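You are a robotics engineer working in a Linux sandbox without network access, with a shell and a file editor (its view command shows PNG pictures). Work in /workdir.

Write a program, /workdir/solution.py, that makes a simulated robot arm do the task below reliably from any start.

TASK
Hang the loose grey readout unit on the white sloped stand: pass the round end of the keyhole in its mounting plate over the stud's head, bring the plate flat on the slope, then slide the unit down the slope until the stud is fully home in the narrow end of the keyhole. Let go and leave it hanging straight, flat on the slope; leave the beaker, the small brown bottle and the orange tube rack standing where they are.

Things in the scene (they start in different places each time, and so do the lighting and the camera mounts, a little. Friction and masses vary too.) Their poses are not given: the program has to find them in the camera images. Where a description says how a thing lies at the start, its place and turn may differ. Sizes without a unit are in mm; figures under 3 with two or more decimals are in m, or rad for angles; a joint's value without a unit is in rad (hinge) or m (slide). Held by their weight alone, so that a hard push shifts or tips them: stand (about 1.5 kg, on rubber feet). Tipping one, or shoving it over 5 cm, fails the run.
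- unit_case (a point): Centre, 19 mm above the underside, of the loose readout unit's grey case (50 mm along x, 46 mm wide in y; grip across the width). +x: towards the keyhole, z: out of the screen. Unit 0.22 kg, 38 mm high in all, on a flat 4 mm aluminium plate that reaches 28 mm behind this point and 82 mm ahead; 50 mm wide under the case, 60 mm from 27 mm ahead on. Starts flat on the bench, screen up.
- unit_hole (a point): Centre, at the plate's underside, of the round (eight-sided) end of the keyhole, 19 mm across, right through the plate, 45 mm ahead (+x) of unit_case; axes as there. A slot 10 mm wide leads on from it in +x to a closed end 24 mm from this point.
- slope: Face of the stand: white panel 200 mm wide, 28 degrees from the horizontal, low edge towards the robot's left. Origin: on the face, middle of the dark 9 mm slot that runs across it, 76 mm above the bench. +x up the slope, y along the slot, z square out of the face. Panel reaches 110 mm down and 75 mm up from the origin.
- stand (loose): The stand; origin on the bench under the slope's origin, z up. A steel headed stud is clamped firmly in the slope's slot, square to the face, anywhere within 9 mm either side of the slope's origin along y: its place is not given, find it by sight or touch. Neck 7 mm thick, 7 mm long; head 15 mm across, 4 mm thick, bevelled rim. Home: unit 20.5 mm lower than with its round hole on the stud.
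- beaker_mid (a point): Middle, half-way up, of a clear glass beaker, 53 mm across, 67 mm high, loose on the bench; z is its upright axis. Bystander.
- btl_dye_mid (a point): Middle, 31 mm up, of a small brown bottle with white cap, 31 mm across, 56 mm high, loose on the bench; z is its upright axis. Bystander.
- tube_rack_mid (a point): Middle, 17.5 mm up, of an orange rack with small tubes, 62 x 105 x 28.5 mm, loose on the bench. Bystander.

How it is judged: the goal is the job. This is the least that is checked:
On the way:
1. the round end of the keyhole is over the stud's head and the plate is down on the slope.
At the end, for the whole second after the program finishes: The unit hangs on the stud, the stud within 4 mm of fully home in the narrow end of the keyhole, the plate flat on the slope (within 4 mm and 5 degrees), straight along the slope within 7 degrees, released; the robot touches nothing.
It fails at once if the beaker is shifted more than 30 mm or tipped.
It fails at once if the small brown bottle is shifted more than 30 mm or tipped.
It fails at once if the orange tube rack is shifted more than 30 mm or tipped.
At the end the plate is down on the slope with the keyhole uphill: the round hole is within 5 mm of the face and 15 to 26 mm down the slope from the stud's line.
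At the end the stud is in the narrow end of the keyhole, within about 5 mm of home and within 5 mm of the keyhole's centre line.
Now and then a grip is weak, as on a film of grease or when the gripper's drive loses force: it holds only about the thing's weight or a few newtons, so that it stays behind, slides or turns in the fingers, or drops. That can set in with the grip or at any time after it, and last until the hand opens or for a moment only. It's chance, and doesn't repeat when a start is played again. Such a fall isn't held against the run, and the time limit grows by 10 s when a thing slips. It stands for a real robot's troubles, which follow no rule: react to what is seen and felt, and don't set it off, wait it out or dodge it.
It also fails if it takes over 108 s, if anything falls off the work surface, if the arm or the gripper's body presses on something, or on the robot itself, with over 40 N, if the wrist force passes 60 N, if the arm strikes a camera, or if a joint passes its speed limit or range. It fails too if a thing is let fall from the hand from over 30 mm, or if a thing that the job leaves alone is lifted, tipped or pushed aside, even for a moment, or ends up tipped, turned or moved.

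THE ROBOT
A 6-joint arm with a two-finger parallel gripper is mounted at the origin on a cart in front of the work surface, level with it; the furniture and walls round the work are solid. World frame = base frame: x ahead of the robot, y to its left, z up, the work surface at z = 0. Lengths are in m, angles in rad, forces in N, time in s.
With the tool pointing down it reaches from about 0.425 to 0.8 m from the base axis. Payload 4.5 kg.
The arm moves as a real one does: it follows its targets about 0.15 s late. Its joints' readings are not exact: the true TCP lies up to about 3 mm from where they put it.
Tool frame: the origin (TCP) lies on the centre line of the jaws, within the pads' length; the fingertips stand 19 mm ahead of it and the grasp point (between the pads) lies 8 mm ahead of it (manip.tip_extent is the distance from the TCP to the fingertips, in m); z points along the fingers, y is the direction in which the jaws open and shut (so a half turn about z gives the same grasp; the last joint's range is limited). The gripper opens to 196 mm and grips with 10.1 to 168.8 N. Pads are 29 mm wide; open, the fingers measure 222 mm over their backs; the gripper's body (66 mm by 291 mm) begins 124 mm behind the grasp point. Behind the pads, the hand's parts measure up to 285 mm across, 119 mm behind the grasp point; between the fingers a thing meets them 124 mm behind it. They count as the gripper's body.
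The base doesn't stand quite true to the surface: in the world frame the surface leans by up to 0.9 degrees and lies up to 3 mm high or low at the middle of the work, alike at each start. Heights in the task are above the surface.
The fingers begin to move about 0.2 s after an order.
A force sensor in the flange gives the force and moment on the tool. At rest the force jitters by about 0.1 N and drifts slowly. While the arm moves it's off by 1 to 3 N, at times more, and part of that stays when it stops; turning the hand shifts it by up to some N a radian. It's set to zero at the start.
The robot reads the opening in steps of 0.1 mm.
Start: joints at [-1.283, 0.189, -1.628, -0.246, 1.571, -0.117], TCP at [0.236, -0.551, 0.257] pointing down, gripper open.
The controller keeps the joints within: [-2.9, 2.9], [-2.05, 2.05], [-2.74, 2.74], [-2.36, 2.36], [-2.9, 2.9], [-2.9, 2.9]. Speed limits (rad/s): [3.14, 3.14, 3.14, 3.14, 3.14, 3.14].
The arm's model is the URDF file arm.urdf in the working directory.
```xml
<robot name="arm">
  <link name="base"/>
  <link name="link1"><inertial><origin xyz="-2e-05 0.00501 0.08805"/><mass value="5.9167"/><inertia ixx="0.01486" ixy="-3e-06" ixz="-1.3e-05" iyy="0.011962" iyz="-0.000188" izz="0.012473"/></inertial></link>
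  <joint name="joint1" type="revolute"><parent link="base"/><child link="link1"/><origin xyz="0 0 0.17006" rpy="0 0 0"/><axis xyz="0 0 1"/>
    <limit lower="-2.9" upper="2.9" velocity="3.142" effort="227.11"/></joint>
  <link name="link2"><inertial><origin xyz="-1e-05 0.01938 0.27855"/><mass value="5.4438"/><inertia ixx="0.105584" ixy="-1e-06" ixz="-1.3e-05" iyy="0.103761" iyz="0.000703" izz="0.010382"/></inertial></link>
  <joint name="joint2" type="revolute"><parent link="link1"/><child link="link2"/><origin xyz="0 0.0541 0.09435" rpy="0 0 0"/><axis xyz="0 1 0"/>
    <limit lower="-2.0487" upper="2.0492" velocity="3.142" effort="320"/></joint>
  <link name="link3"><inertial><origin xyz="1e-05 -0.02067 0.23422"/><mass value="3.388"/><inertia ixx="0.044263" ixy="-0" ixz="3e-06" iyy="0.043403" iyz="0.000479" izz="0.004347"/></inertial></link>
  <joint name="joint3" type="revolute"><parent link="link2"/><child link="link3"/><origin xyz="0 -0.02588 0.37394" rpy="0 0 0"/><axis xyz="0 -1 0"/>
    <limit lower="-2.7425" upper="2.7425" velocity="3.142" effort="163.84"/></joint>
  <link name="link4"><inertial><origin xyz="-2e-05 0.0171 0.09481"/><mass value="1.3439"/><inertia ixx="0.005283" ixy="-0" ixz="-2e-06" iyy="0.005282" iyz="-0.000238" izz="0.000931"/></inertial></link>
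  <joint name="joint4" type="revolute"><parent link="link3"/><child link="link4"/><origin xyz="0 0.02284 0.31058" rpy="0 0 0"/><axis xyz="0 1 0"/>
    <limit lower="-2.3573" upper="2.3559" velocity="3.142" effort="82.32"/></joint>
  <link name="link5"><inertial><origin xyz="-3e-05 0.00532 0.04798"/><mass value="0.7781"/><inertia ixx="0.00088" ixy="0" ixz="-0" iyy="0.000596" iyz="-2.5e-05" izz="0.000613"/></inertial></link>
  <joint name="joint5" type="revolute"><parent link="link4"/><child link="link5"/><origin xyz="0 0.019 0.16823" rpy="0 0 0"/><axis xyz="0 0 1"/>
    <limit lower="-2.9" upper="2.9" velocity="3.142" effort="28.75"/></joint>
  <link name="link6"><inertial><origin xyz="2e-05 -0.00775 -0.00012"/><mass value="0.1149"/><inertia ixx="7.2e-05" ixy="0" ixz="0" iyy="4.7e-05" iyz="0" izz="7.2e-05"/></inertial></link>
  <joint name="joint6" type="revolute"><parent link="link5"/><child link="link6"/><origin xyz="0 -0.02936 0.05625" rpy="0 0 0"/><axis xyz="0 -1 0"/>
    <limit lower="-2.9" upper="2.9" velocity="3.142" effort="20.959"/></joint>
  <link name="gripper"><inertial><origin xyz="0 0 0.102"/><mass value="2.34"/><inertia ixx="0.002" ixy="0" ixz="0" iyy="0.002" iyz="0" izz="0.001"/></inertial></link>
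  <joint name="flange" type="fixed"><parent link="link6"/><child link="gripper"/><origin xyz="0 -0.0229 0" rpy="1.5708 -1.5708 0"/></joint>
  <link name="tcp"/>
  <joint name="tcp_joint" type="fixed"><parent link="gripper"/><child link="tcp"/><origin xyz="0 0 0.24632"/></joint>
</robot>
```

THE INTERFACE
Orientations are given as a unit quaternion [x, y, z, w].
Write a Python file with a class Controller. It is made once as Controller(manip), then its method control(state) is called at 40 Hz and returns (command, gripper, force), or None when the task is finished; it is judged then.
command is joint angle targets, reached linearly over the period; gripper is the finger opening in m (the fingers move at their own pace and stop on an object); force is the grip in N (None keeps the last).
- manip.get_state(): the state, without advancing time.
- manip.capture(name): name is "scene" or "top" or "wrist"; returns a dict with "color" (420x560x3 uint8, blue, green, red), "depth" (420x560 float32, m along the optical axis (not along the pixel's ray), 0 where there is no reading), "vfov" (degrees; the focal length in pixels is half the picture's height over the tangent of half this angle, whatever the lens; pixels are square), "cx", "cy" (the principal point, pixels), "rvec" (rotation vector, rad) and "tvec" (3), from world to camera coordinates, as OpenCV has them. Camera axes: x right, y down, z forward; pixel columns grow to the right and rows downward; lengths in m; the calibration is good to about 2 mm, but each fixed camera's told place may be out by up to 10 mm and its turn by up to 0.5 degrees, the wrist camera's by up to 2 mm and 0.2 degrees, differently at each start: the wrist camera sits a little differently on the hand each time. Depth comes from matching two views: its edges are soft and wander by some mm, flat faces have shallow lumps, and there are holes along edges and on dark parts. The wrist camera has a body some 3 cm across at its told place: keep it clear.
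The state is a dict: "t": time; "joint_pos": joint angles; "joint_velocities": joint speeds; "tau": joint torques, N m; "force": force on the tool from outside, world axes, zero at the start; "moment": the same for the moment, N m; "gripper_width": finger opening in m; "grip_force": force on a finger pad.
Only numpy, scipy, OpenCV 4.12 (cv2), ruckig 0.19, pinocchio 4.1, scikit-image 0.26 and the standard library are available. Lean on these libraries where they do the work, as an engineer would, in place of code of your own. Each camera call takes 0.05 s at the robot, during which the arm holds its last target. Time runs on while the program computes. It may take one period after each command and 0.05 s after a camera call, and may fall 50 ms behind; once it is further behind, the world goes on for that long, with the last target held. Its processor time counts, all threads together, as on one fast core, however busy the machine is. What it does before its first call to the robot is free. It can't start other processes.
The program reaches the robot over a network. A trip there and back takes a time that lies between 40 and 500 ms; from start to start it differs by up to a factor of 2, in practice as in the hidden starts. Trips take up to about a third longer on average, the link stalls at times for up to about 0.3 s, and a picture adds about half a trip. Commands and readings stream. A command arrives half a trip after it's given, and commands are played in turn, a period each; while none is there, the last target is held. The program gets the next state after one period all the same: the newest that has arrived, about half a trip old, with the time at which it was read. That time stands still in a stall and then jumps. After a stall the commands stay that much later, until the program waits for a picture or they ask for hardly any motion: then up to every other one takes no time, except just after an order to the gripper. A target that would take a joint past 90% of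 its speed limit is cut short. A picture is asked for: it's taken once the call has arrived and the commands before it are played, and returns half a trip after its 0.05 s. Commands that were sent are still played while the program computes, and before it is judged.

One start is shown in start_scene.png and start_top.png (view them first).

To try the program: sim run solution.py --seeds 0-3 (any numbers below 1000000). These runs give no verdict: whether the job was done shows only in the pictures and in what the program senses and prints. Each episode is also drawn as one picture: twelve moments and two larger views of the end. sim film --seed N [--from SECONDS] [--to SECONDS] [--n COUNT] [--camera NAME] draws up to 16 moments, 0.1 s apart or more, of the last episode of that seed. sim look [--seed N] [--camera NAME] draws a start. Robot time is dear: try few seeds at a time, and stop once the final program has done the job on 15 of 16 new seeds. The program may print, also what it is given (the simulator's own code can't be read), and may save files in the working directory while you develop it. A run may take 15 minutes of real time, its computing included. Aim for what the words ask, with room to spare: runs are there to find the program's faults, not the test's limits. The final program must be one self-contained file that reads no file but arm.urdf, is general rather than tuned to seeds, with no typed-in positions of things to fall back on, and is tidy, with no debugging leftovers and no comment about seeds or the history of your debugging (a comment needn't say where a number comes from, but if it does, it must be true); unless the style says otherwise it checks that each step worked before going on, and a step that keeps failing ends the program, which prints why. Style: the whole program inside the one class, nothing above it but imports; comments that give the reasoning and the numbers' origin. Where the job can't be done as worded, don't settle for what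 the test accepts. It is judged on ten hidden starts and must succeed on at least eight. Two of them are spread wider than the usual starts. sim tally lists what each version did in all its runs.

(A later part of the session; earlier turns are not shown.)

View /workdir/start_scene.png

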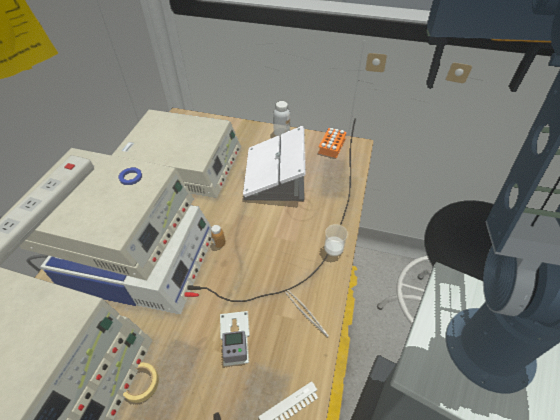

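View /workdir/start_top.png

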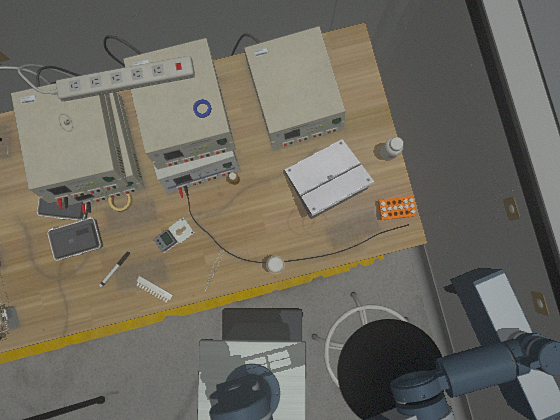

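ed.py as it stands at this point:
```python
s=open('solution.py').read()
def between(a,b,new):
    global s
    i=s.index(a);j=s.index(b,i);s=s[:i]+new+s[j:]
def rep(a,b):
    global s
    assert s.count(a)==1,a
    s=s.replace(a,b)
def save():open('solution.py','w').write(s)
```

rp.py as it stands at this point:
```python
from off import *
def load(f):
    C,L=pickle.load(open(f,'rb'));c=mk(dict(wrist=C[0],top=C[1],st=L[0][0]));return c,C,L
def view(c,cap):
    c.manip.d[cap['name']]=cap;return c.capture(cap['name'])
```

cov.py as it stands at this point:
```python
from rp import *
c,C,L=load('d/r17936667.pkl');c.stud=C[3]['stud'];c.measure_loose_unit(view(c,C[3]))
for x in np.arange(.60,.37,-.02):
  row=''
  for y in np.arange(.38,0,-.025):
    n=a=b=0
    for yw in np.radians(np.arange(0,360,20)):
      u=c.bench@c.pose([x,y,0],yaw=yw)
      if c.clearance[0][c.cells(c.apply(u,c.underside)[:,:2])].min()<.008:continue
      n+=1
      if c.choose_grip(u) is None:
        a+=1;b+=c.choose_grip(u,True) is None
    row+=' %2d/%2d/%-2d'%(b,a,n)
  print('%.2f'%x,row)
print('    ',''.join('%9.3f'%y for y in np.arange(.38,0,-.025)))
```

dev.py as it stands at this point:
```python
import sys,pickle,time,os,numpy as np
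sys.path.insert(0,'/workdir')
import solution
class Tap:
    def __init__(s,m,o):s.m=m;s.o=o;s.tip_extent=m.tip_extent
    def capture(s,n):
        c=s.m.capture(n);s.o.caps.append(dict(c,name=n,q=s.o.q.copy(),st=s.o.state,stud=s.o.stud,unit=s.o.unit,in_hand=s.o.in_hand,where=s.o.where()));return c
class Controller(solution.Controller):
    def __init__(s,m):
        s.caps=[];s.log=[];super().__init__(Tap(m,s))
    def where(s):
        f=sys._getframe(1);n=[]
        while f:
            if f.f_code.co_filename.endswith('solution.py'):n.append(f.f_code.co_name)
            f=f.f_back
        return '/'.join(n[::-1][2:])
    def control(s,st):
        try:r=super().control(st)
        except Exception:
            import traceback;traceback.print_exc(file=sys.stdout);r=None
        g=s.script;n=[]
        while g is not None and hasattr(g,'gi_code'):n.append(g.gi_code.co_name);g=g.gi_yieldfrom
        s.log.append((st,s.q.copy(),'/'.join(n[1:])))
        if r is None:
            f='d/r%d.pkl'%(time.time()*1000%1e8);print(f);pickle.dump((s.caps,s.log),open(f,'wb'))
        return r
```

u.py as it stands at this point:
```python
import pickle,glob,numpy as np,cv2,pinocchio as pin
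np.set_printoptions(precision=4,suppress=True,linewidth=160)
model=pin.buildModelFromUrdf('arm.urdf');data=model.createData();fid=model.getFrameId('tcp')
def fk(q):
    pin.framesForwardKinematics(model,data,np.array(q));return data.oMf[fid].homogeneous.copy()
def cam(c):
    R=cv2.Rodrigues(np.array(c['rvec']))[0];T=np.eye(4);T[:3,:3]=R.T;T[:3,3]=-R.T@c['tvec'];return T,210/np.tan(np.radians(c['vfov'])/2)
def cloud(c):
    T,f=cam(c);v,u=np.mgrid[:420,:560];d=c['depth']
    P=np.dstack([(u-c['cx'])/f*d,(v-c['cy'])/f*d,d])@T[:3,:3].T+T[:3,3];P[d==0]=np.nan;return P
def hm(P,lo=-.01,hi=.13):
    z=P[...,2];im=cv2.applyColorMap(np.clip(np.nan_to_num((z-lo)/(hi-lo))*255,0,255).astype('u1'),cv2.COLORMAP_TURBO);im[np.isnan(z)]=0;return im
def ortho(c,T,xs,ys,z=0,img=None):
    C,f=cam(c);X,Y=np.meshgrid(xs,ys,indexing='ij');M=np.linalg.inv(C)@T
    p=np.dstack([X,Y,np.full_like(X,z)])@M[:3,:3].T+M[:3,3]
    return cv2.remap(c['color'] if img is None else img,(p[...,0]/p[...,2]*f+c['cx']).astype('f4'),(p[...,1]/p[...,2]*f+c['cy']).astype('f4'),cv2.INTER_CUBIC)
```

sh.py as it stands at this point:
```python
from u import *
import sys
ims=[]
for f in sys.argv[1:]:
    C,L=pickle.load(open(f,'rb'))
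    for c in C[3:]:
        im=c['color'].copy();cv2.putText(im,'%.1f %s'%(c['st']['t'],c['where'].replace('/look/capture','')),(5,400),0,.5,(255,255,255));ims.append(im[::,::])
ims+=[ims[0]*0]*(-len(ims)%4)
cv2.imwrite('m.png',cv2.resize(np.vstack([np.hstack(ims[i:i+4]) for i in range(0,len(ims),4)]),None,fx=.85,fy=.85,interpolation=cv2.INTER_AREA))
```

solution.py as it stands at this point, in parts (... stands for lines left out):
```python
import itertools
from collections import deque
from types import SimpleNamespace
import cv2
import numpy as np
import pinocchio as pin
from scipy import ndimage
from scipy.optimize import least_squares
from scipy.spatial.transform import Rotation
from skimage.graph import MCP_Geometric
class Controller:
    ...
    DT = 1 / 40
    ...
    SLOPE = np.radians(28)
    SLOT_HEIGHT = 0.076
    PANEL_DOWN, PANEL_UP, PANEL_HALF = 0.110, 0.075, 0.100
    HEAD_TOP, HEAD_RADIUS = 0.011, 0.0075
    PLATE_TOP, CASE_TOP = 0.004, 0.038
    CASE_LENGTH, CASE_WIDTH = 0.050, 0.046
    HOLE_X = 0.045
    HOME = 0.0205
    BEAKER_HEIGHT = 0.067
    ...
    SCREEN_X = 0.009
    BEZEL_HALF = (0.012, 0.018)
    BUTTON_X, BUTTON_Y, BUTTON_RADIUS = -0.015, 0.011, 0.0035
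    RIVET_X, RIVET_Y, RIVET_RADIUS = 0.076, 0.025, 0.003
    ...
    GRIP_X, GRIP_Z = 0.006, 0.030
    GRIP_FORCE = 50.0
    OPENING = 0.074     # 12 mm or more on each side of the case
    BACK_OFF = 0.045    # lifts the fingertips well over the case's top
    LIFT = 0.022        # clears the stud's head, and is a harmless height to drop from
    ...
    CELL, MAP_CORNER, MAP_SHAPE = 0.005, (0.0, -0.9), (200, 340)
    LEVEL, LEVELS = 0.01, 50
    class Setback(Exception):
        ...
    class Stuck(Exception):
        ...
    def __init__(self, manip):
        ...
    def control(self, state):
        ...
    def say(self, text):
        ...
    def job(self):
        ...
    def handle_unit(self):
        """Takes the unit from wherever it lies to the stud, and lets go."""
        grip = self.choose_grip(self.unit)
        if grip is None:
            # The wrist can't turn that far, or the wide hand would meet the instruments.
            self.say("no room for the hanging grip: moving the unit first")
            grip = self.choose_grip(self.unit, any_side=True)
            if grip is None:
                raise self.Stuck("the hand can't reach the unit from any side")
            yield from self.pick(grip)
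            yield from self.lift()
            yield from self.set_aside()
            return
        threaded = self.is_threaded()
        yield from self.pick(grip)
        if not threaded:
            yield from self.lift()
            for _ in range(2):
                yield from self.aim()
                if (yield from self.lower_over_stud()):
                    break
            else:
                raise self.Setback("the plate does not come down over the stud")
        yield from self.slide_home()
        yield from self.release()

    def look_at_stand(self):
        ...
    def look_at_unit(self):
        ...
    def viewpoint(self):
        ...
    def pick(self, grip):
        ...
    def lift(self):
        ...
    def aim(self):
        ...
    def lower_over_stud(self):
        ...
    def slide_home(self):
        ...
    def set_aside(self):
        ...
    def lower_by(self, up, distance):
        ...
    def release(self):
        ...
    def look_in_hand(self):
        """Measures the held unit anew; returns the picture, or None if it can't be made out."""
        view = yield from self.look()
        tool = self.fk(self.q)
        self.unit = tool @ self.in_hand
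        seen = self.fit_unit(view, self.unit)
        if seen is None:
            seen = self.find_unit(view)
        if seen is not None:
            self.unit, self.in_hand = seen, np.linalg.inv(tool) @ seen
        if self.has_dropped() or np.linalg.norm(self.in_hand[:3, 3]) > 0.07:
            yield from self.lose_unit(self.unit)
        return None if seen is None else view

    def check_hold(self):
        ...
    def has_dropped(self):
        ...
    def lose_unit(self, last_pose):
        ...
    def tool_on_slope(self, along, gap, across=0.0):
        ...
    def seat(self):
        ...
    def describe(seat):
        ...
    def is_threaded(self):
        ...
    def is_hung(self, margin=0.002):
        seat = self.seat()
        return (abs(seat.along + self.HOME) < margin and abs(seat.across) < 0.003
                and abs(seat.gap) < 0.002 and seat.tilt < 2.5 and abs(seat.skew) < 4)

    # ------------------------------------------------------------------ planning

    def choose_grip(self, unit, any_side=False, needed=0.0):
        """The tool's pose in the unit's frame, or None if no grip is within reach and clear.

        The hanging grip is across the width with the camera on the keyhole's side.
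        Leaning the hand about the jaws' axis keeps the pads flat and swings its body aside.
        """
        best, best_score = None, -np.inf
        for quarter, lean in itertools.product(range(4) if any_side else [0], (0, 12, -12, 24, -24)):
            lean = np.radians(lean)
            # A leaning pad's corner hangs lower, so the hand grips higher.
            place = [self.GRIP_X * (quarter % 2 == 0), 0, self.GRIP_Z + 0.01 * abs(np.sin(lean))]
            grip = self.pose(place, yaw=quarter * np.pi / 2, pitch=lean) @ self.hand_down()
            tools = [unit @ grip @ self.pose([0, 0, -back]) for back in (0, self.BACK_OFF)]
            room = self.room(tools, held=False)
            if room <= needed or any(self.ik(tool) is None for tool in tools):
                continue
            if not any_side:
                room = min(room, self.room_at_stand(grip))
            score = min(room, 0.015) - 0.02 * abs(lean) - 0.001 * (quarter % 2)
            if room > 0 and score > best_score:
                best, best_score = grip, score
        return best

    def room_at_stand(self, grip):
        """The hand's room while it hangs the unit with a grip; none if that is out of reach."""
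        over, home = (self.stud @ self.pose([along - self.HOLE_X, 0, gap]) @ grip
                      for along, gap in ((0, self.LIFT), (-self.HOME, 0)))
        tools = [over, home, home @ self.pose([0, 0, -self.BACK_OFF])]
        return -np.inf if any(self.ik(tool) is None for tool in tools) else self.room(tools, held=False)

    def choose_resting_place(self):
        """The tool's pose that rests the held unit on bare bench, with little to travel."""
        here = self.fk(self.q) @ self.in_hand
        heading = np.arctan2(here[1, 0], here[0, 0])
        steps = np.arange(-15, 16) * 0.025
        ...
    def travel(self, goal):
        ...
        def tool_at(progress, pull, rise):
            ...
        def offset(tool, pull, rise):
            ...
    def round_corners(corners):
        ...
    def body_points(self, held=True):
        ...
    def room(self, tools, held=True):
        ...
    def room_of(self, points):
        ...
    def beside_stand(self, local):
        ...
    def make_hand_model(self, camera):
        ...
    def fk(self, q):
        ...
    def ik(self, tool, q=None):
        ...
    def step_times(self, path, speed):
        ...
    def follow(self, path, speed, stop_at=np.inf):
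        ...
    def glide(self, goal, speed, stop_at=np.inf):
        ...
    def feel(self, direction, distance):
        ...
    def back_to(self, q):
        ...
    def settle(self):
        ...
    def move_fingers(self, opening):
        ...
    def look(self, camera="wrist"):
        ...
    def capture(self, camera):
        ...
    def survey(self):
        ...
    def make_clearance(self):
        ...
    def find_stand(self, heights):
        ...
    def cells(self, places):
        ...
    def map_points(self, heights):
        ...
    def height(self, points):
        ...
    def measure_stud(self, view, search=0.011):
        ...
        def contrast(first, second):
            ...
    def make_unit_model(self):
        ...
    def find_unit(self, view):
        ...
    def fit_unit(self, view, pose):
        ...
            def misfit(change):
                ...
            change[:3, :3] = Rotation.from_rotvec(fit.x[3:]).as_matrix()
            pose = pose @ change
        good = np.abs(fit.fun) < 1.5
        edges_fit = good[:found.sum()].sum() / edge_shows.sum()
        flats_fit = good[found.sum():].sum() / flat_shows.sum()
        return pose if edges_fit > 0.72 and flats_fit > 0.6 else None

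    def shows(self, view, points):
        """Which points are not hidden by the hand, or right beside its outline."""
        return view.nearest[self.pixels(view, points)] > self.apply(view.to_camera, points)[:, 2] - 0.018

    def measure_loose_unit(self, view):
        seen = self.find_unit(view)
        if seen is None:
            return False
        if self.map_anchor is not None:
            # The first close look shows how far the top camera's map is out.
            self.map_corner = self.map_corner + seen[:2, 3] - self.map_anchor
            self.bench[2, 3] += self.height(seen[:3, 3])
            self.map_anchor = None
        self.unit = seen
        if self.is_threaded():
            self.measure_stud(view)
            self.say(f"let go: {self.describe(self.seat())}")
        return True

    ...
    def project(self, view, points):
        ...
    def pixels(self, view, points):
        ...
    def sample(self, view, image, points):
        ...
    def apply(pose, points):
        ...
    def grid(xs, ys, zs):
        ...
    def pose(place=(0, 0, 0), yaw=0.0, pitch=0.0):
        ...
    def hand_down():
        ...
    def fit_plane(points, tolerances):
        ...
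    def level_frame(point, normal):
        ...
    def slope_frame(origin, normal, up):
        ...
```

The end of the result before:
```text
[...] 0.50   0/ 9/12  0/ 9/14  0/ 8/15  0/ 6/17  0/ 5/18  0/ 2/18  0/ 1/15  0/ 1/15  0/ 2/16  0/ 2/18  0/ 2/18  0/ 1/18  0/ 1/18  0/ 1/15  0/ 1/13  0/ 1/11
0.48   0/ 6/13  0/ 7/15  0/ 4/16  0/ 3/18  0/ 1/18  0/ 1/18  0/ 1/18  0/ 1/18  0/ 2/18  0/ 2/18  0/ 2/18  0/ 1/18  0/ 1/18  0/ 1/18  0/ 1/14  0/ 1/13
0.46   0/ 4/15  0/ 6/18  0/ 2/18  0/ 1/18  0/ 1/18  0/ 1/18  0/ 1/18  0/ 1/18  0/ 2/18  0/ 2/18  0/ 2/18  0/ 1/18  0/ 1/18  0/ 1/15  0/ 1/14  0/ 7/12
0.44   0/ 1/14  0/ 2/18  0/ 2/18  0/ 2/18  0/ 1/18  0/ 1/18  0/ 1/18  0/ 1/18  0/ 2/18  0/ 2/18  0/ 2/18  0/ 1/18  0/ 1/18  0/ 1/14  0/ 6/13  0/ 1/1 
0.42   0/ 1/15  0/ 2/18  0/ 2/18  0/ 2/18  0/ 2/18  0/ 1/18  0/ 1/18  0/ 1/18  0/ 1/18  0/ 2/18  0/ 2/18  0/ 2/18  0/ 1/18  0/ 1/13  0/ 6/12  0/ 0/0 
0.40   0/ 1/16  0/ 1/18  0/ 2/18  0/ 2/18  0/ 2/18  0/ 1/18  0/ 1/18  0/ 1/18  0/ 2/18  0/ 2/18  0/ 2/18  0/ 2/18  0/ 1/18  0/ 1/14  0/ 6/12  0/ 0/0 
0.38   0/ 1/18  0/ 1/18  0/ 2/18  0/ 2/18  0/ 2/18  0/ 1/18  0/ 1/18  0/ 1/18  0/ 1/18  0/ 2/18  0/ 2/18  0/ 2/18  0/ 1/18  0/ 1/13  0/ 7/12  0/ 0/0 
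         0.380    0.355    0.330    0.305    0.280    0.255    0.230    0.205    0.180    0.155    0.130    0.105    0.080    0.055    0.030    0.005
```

```bash
cd /workdir; python3 - <<'E'
from ed import *
between("    def choose_grip","    def room_at_stand",'''    def choose_grip(self, unit, any_side=False, needed=0.0):
        """The tool's pose in the unit's frame, or None if no grip is within reach and clear.

        The hanging grip is across the width with the camera on the keyhole's side.
        Leaning the hand about the jaws' axis keeps the pads flat and swings its body aside.
        Just for moving the unit any side will do, with more lean and off the middle.
        """
        choices = [(0, lean, 0) for lean in (0, 12, -12, 24, -24)]
        if any_side:
            choices = itertools.product(range(4), (0, 12, -12, 24, -24, 34, -34, 44, -44), (0, 0.01, -0.01))
        best, best_score = None, -np.inf
        for quarter, lean, aside in choices:
            lean = np.radians(lean)
            # A leaning pad's corner hangs lower, so the hand grips higher.
            height = self.GRIP_Z + 0.0145 * abs(np.sin(lean)) - self.manip.tip_extent * (1 - np.cos(lean))
            grip = (self.pose([self.GRIP_X * (quarter % 2 == 0), 0, height], yaw=quarter * np.pi / 2)
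                    @ self.pose([aside, 0, 0], pitch=lean) @ self.hand_down())
            tools = [unit @ grip @ self.pose([0, 0, -back]) for back in (0, self.BACK_OFF)]
            tools.append(self.pose(unit[:3, 2] * self.LIFT) @ tools[0])
            room = self.room(tools, held=False)
            if room <= needed or any(self.ik(tool) is None for tool in tools):
                continue
            if not any_side:
                room = min(room, self.room_at_stand(grip))
            score = min(room, 0.015) - 0.015 * abs(lean) - 0.2 * abs(aside) - 0.001 * (quarter % 2)
            if room > min(needed, 0) and score > best_score:
                best, best_score = grip, score
        return best

''')
rep("grip = self.choose_grip(self.unit, any_side=True)","grip = self.choose_grip(self.unit, any_side=True, needed=-0.006)   # into the margin, if need be")
save()
E
cat > cov.py <<'E'
from rp import *
c,C,L=load(sys.argv[1]);c.stud=C[3]['stud'];c.measure_loose_unit(view(c,C[3]))
for x in np.arange(.58,.51,-.02):
  row=''
  for y in np.arange(.355,0.05,-.025):
    n=a=b=e=0
    for yw in np.radians(np.arange(0,360,20)):
      u=c.bench@c.pose([x,y,0],yaw=yw)
      if c.clearance[0][c.cells(c.apply(u,c.underside)[:,:2])].min()<.008:continue
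      n+=1
      if c.choose_grip(u) is None:
        a+=1;t=time.time();g=c.choose_grip(u,True,-.006);t=time.time()-t;b+=g is None
        if g is not None:e+=c.room([u@g])<0.001
    row+=' %2d/%d/%2d/%-2d'%(b,e,a,n)
  print('%.2f'%x,row)
print('    ',''.join('%11.3f'%y for y in np.arange(.355,0.05,-.025)),t)
E
python3 cov.py d/r17936667.pkl; python3 cov.py d/r17923698.pkl
python3 -c "
from rp import *
for f in sorted(glob.glob('d/r*')):
  C,L=pickle.load(open(f,'rb'));print(C[3]['unit'][:2,3],C[3]['stud'][:2,3])"
```

```text
0.58   0/0/ 0/0   0/0/ 0/0   3/0/ 3/3   0/0/ 0/0   0/0/ 0/0   0/0/ 0/0   0/0/ 0/0   0/0/ 0/0   1/4/ 7/8   0/0/ 3/7   0/5/ 7/8   1/0/ 1/1   0/0/ 0/0 
0.56   0/0/ 0/0   2/2/ 5/6   0/3/ 6/7   1/1/ 4/5   0/0/ 0/1   0/0/ 0/0   0/0/ 0/0   0/0/ 3/4   0/1/ 8/10  0/0/ 4/9   0/0/ 4/9   0/2/ 6/8   0/0/ 0/0 
0.54   0/0/ 0/0   0/1/ 8/9   0/0/ 7/9   0/0/ 8/11  0/0/ 8/11  0/1/ 8/11  0/0/ 7/11  0/0/ 9/12  0/0/ 6/12  0/0/ 5/14  0/0/ 2/14  0/0/ 3/13  0/0/ 8/12
0.52   0/0/ 9/11  0/0/ 9/12  0/0/ 7/11  0/0/ 7/13  0/0/ 7/13  0/0/ 6/13  0/0/ 4/14  0/0/ 4/14  0/0/ 3/15  0/0/ 2/18  0/0/ 1/16  0/0/ 1/14  0/0/ 1/14
           0.355      0.330      0.305      0.280      0.255      0.230      0.205      0.180      0.155      0.130      0.105      0.080      0.055 0.11238408088684082
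0.58   0/0/ 0/0   0/0/ 0/0   1/0/ 1/1   0/0/ 0/0   0/0/ 0/0   0/0/ 0/0   0/0/ 0/0   0/0/ 0/0   0/1/ 1/1   0/0/ 0/0   0/0/ 0/0   0/0/ 0/0   0/0/ 0/0 
0.56   0/0/ 0/0   3/2/ 5/6   0/3/ 5/6   1/1/ 3/4   0/0/ 0/0   0/0/ 0/0   0/0/ 0/0   0/1/ 3/4   0/3/ 6/7   1/1/ 4/6   0/0/ 0/0   0/0/ 0/0   0/0/ 5/8 
0.54   0/0/ 0/0   0/2/ 7/8   0/0/ 5/8   0/0/ 8/11  0/2/ 9/11  0/1/ 6/8   0/0/ 7/8   0/0/ 7/10  0/0/ 5/9   0/0/ 6/10  0/0/ 8/12  0/0/ 7/12  0/3/11/14
0.52   0/1/ 7/8   0/1/ 9/12  0/0/ 6/11  0/0/ 8/13  0/0/ 8/12  0/0/ 9/13  0/0/ 8/14  0/0/ 6/14  0/0/ 4/12  0/0/ 1/14  0/0/ 1/14  0/0/ 1/14  0/0/ 4/14
           0.355      0.330      0.305      0.280      0.255      0.230      0.205      0.180      0.155      0.130      0.105      0.080      0.055 0.1318836212158203
[0.5265 0.2695] [ 0.5554 -0.1263]
[0.4605 0.1758] [ 0.5858 -0.2935]
[0.5001 0.1758] [ 0.6295 -0.2679]
[0.4012 0.2083] [ 0.5166 -0.1953]
[0.5329 0.2883] [ 0.5198 -0.1296]
[0.4978 0.1717] [ 0.5602 -0.2775]
[0.5175 0.2923] [ 0.5327 -0.1529]
[0.5266 0.2695] [ 0.5556 -0.1262]
[0.5788 0.0521] [ 0.4793 -0.1837]
```

```bash
cd /workdir; python3 - <<'E'
from ed import *
rep('''            seen = self.find_unit(view)
        if seen is not None:
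            self.unit, self.in_hand = seen''','''            seen = self.find_unit(view)
        if seen is None and self.depth_agrees(view, self.unit):
            seen = self.unit
        if seen is not None:
            self.unit, self.in_hand = seen''')
rep('''    def shows(self''','''    def depth_agrees(self, view, pose):
        """Whether the unit's flats lie where a pose puts them: for views too oblique to fit."""
        places = self.apply(pose, self.flats)
        places = places[self.shows(view, places)]
        off = np.linalg.norm(view.points[self.pixels(view, places)] - places, axis=1)
        return len(places) > 30 and np.mean(off < 0.004) > 0.7

    def shows(self''')
save()
E
cat > drop.py <<'E'
import sys;sys.path.insert(0,'/workdir')
import dev,numpy as np
class Controller(dev.Controller):
    n=0
    def control(s,st):
        r=super().control(st)
        if r is None:return r
        if s.n==0 and s.log[-1][2].endswith('aim/travel/follow'):
            s.n=1;s.at=int(np.random.default_rng().uniform(30,140));print('drop at',s.at/40,'after',st['t'])
        if s.n:
            s.n+=1
            if s.n==s.at:print('unit at',(s.fk(s.q)@s.in_hand)[:3,3])
            if s.at<=s.n<s.at+12:return r[0],.0475,r[2]
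        return r
E
sim run dev.py --seeds 4,32; sim run drop.py --seeds 1,5,7,10
```

```text
seed 4: ran (50.89 s, 1.4 s of it while the program computed)
  peaks (forces smoothed over 0.04 s; joint_speed as a share of its limit): {'wrist_N': 5.36, 'joint_speed': 0.49}
  printed:
    [  9.2 s] no room for the hanging grip: moving the unit first
    [ 41.0 s] lowered: hole -0.2 mm along, -0.3 across, 0.1 up; tilt 0.3, skew -0.2 degrees
    [ 46.1 s] slid: hole -20.9 mm along, 0.2 across, 0.8 up; tilt 0.3, skew 0.1 degrees
    [ 49.2 s] let go: hole -20.7 mm along, 0.0 across, -0.2 up; tilt 0.5, skew 0.2 degrees
    [ 49.2 s] the unit hangs on the stud
    d/r18367534.pkl
seed 32: ran (53.92 s, 1.92 s of it while the program computed)
  peaks (forces smoothed over 0.04 s; joint_speed as a share of its limit): {'wrist_N': 6.81, 'joint_speed': 0.49}
  printed:
    [  9.2 s] no room for the hanging grip: moving the unit first
    [ 44.0 s] lowered: hole 0.2 mm along, 0.2 across, 0.2 up; tilt 0.3, skew -0.1 degrees
    [ 49.2 s] slid: hole -21.0 mm along, 0.1 across, 0.9 up; tilt 0.5, skew 0.1 degrees
    [ 52.3 s] let go: hole -20.6 mm along, -0.0 across, 0.1 up; tilt 0.2, skew 0.1 degrees
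    [ 52.3 s] the unit hangs on the stud
    d/r18368382.pkl
seed 4 drawn, picture: /workdir/pics/film_22_4.png
seed 32 drawn, picture: /workdir/pics/film_22_32.png
2 run
seed 1: ran (66.77 s, 1.51 s of it while the program computed)
  peaks (forces smoothed over 0.04 s; joint_speed as a share of its limit): {'wrist_N': 7.14, 'joint_speed': 0.48}
  printed:
    drop at 1.9 after 16.4667
    unit at [ 0.59392587 -0.15295994  0.05921703]
    [ 21.4 s] setback: the unit has left the fingers
    [ 55.6 s] lowered: hole 0.1 mm along, 0.4 across, 0.2 up; tilt 0.3, skew 0.0 degrees
    [ 61.4 s] slid: hole -21.0 mm along, 0.1 across, 0.8 up; tilt 0.4, skew -0.0 degrees
    [ 65.0 s] let go: hole -20.8 mm along, 0.2 across, 0.2 up; tilt 0.6, skew -0.2 degrees
    [ 65.0 s] the unit hangs on the stud
    d/r18474713.pkl
seed 5: ran (83.78 s, 2.58 s of it while the program computed)
  peaks (forces smoothed over 0.04 s; joint_speed as a share of its limit): {'wrist_N': 6.57, 'joint_speed': 0.51}
  printed:
    drop at 2.175 after 15.6667
    unit at [ 0.53998529 -0.09541551  0.07622921]
    [ 20.0 s] setback: the unit has left the fingers
    [ 29.9 s] no room for the hanging grip: moving the unit first
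    [ 41.2 s] setback: poor grip (50 N, slipped 8 mm and 0 degrees)
    [ 42.4 s] no room for the hanging grip: moving the unit first
    [ 74.1 s] lowered: hole 0.2 mm along, -0.2 across, 0.1 up; tilt 0.4, skew 0.1 degrees
    [ 79.0 s] slid: hole -21.0 mm along, 0.2 across, 0.8 up; tilt 0.5, skew -0.1 degrees
    [ 82.2 s] let go: hole -20.6 mm along, -0.3 across, 0.1 up; tilt 0.2, skew -0.1 degrees
    [ 82.2 s] the unit hangs on the stud
    d/r18502408.pkl
seed 7: ran (54.1 s, 2.9 s of it while the program computed)
  peaks (forces smoothed over 0.04 s; joint_speed as a share of its limit): {'wrist_N': 5.7, 'joint_speed': 0.51}
  printed:
    drop at 1.55 after 18.5
    unit at [0.46444104 0.10188809 0.04657982]
    [ 22.0 s] setback: the unit has left the fingers
    [ 43.8 s] lowered: hole 0.0 mm along, -0.1 across, 0.3 up; tilt 0.1, skew 0.0 degrees
    [ 49.4 s] slid: hole -20.7 mm along, 0.2 across, 0.5 up; tilt 0.2, skew -0.1 degrees
    [ 52.5 s] let go: hole -20.7 mm along, -0.2 across, 0.1 up; tilt 0.3, skew -0.1 degrees
    [ 52.5 s] the unit hangs on the stud
    d/r18466082.pkl
seed 10: ran (30.94 s, 1.25 s of it while the program computed)
  peaks (forces smoothed over 0.04 s; joint_speed as a share of its limit): {'wrist_N': 5.46, 'joint_speed': 0.49}
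  printed:
    drop at 1.925 after 15.85
    unit at [ 0.59461082 -0.04116217  0.07538225]
    [ 19.7 s] setback: the unit has left the fingers
    [ 29.2 s] giving up: the unit lies out of reach
    d/r18435785.pkl
seed 1 drawn, picture: /workdir/pics/film_26_1.png
seed 5 drawn, picture: /workdir/pics/film_26_5.png
seed 7 drawn, picture: /workdir/pics/film_26_7.png
seed 10 drawn, picture: /workdir/pics/film_26_10.png
4 run
```

```bash
cd /workdir; python3 - <<'E'
from u import *
ims=[]
for f in 'd/r18474713.pkl d/r18502408.pkl d/r18435785.pkl'.split():
    C,L=pickle.load(open(f,'rb'))
    for c in (C[5:]+[C[-1]]*4)[:4]:
        im=c['color'].copy();cv2.putText(im,'%.1f %s'%(c['st']['t'],c['where'].replace('/look/capture','')),(5,400),0,.5,(255,255,255));ims.append(im[::,::])
    print(f,[(round(c['st']['t'],1),c['name']) for c in C])
cv2.imwrite('m.png',cv2.resize(np.vstack([np.hstack(ims[i:i+4]) for i in range(0,len(ims),4)]),None,fx=.85,fy=.85,interpolation=cv2.INTER_AREA))
E
sim film --seed 10 --from 17.5 --to 20 --n 12
```

View /workdir/m.png

View /workdir/pics/film_26_10.png

```text
d/r18474713.pkl [(0.0, 'wrist'), (0.0, 'top'), (5.3, 'wrist'), (9.2, 'wrist'), (15.5, 'wrist'), (20.0, 'wrist'), (22.4, 'wrist'), (24.8, 'wrist'), (25.7, 'scene'), (28.2, 'wrist'), (32.6, 'top'), (37.0, 'wrist'), (43.3, 'wrist'), (46.1, 'wrist'), (48.7, 'wrist'), (54.9, 'wrist'), (60.5, 'wrist'), (64.2, 'wrist')]
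d/r18502408.pkl [(0.0, 'wrist'), (0.0, 'top'), (5.9, 'wrist'), (9.6, 'wrist'), (15.1, 'wrist'), (18.8, 'wrist'), (20.7, 'wrist'), (22.8, 'wrist'), (23.5, 'scene'), (29.3, 'wrist'), (37.6, 'wrist'), (41.8, 'wrist'), (47.4, 'wrist'), (50.9, 'wrist'), (55.6, 'wrist'), (62.5, 'wrist'), (65.7, 'wrist'), (67.9, 'wrist'), (73.5, 'wrist'), (78.5, 'wrist'), (81.6, 'wrist')]
d/r18435785.pkl [(0.0, 'wrist'), (0.0, 'top'), (5.8, 'wrist'), (8.9, 'wrist'), (15.0, 'wrist'), (18.3, 'wrist'), (20.5, 'wrist'), (23.0, 'wrist'), (23.9, 'scene'), (28.3, 'top')]
picture: /workdir/pics/part_0_10.png
```

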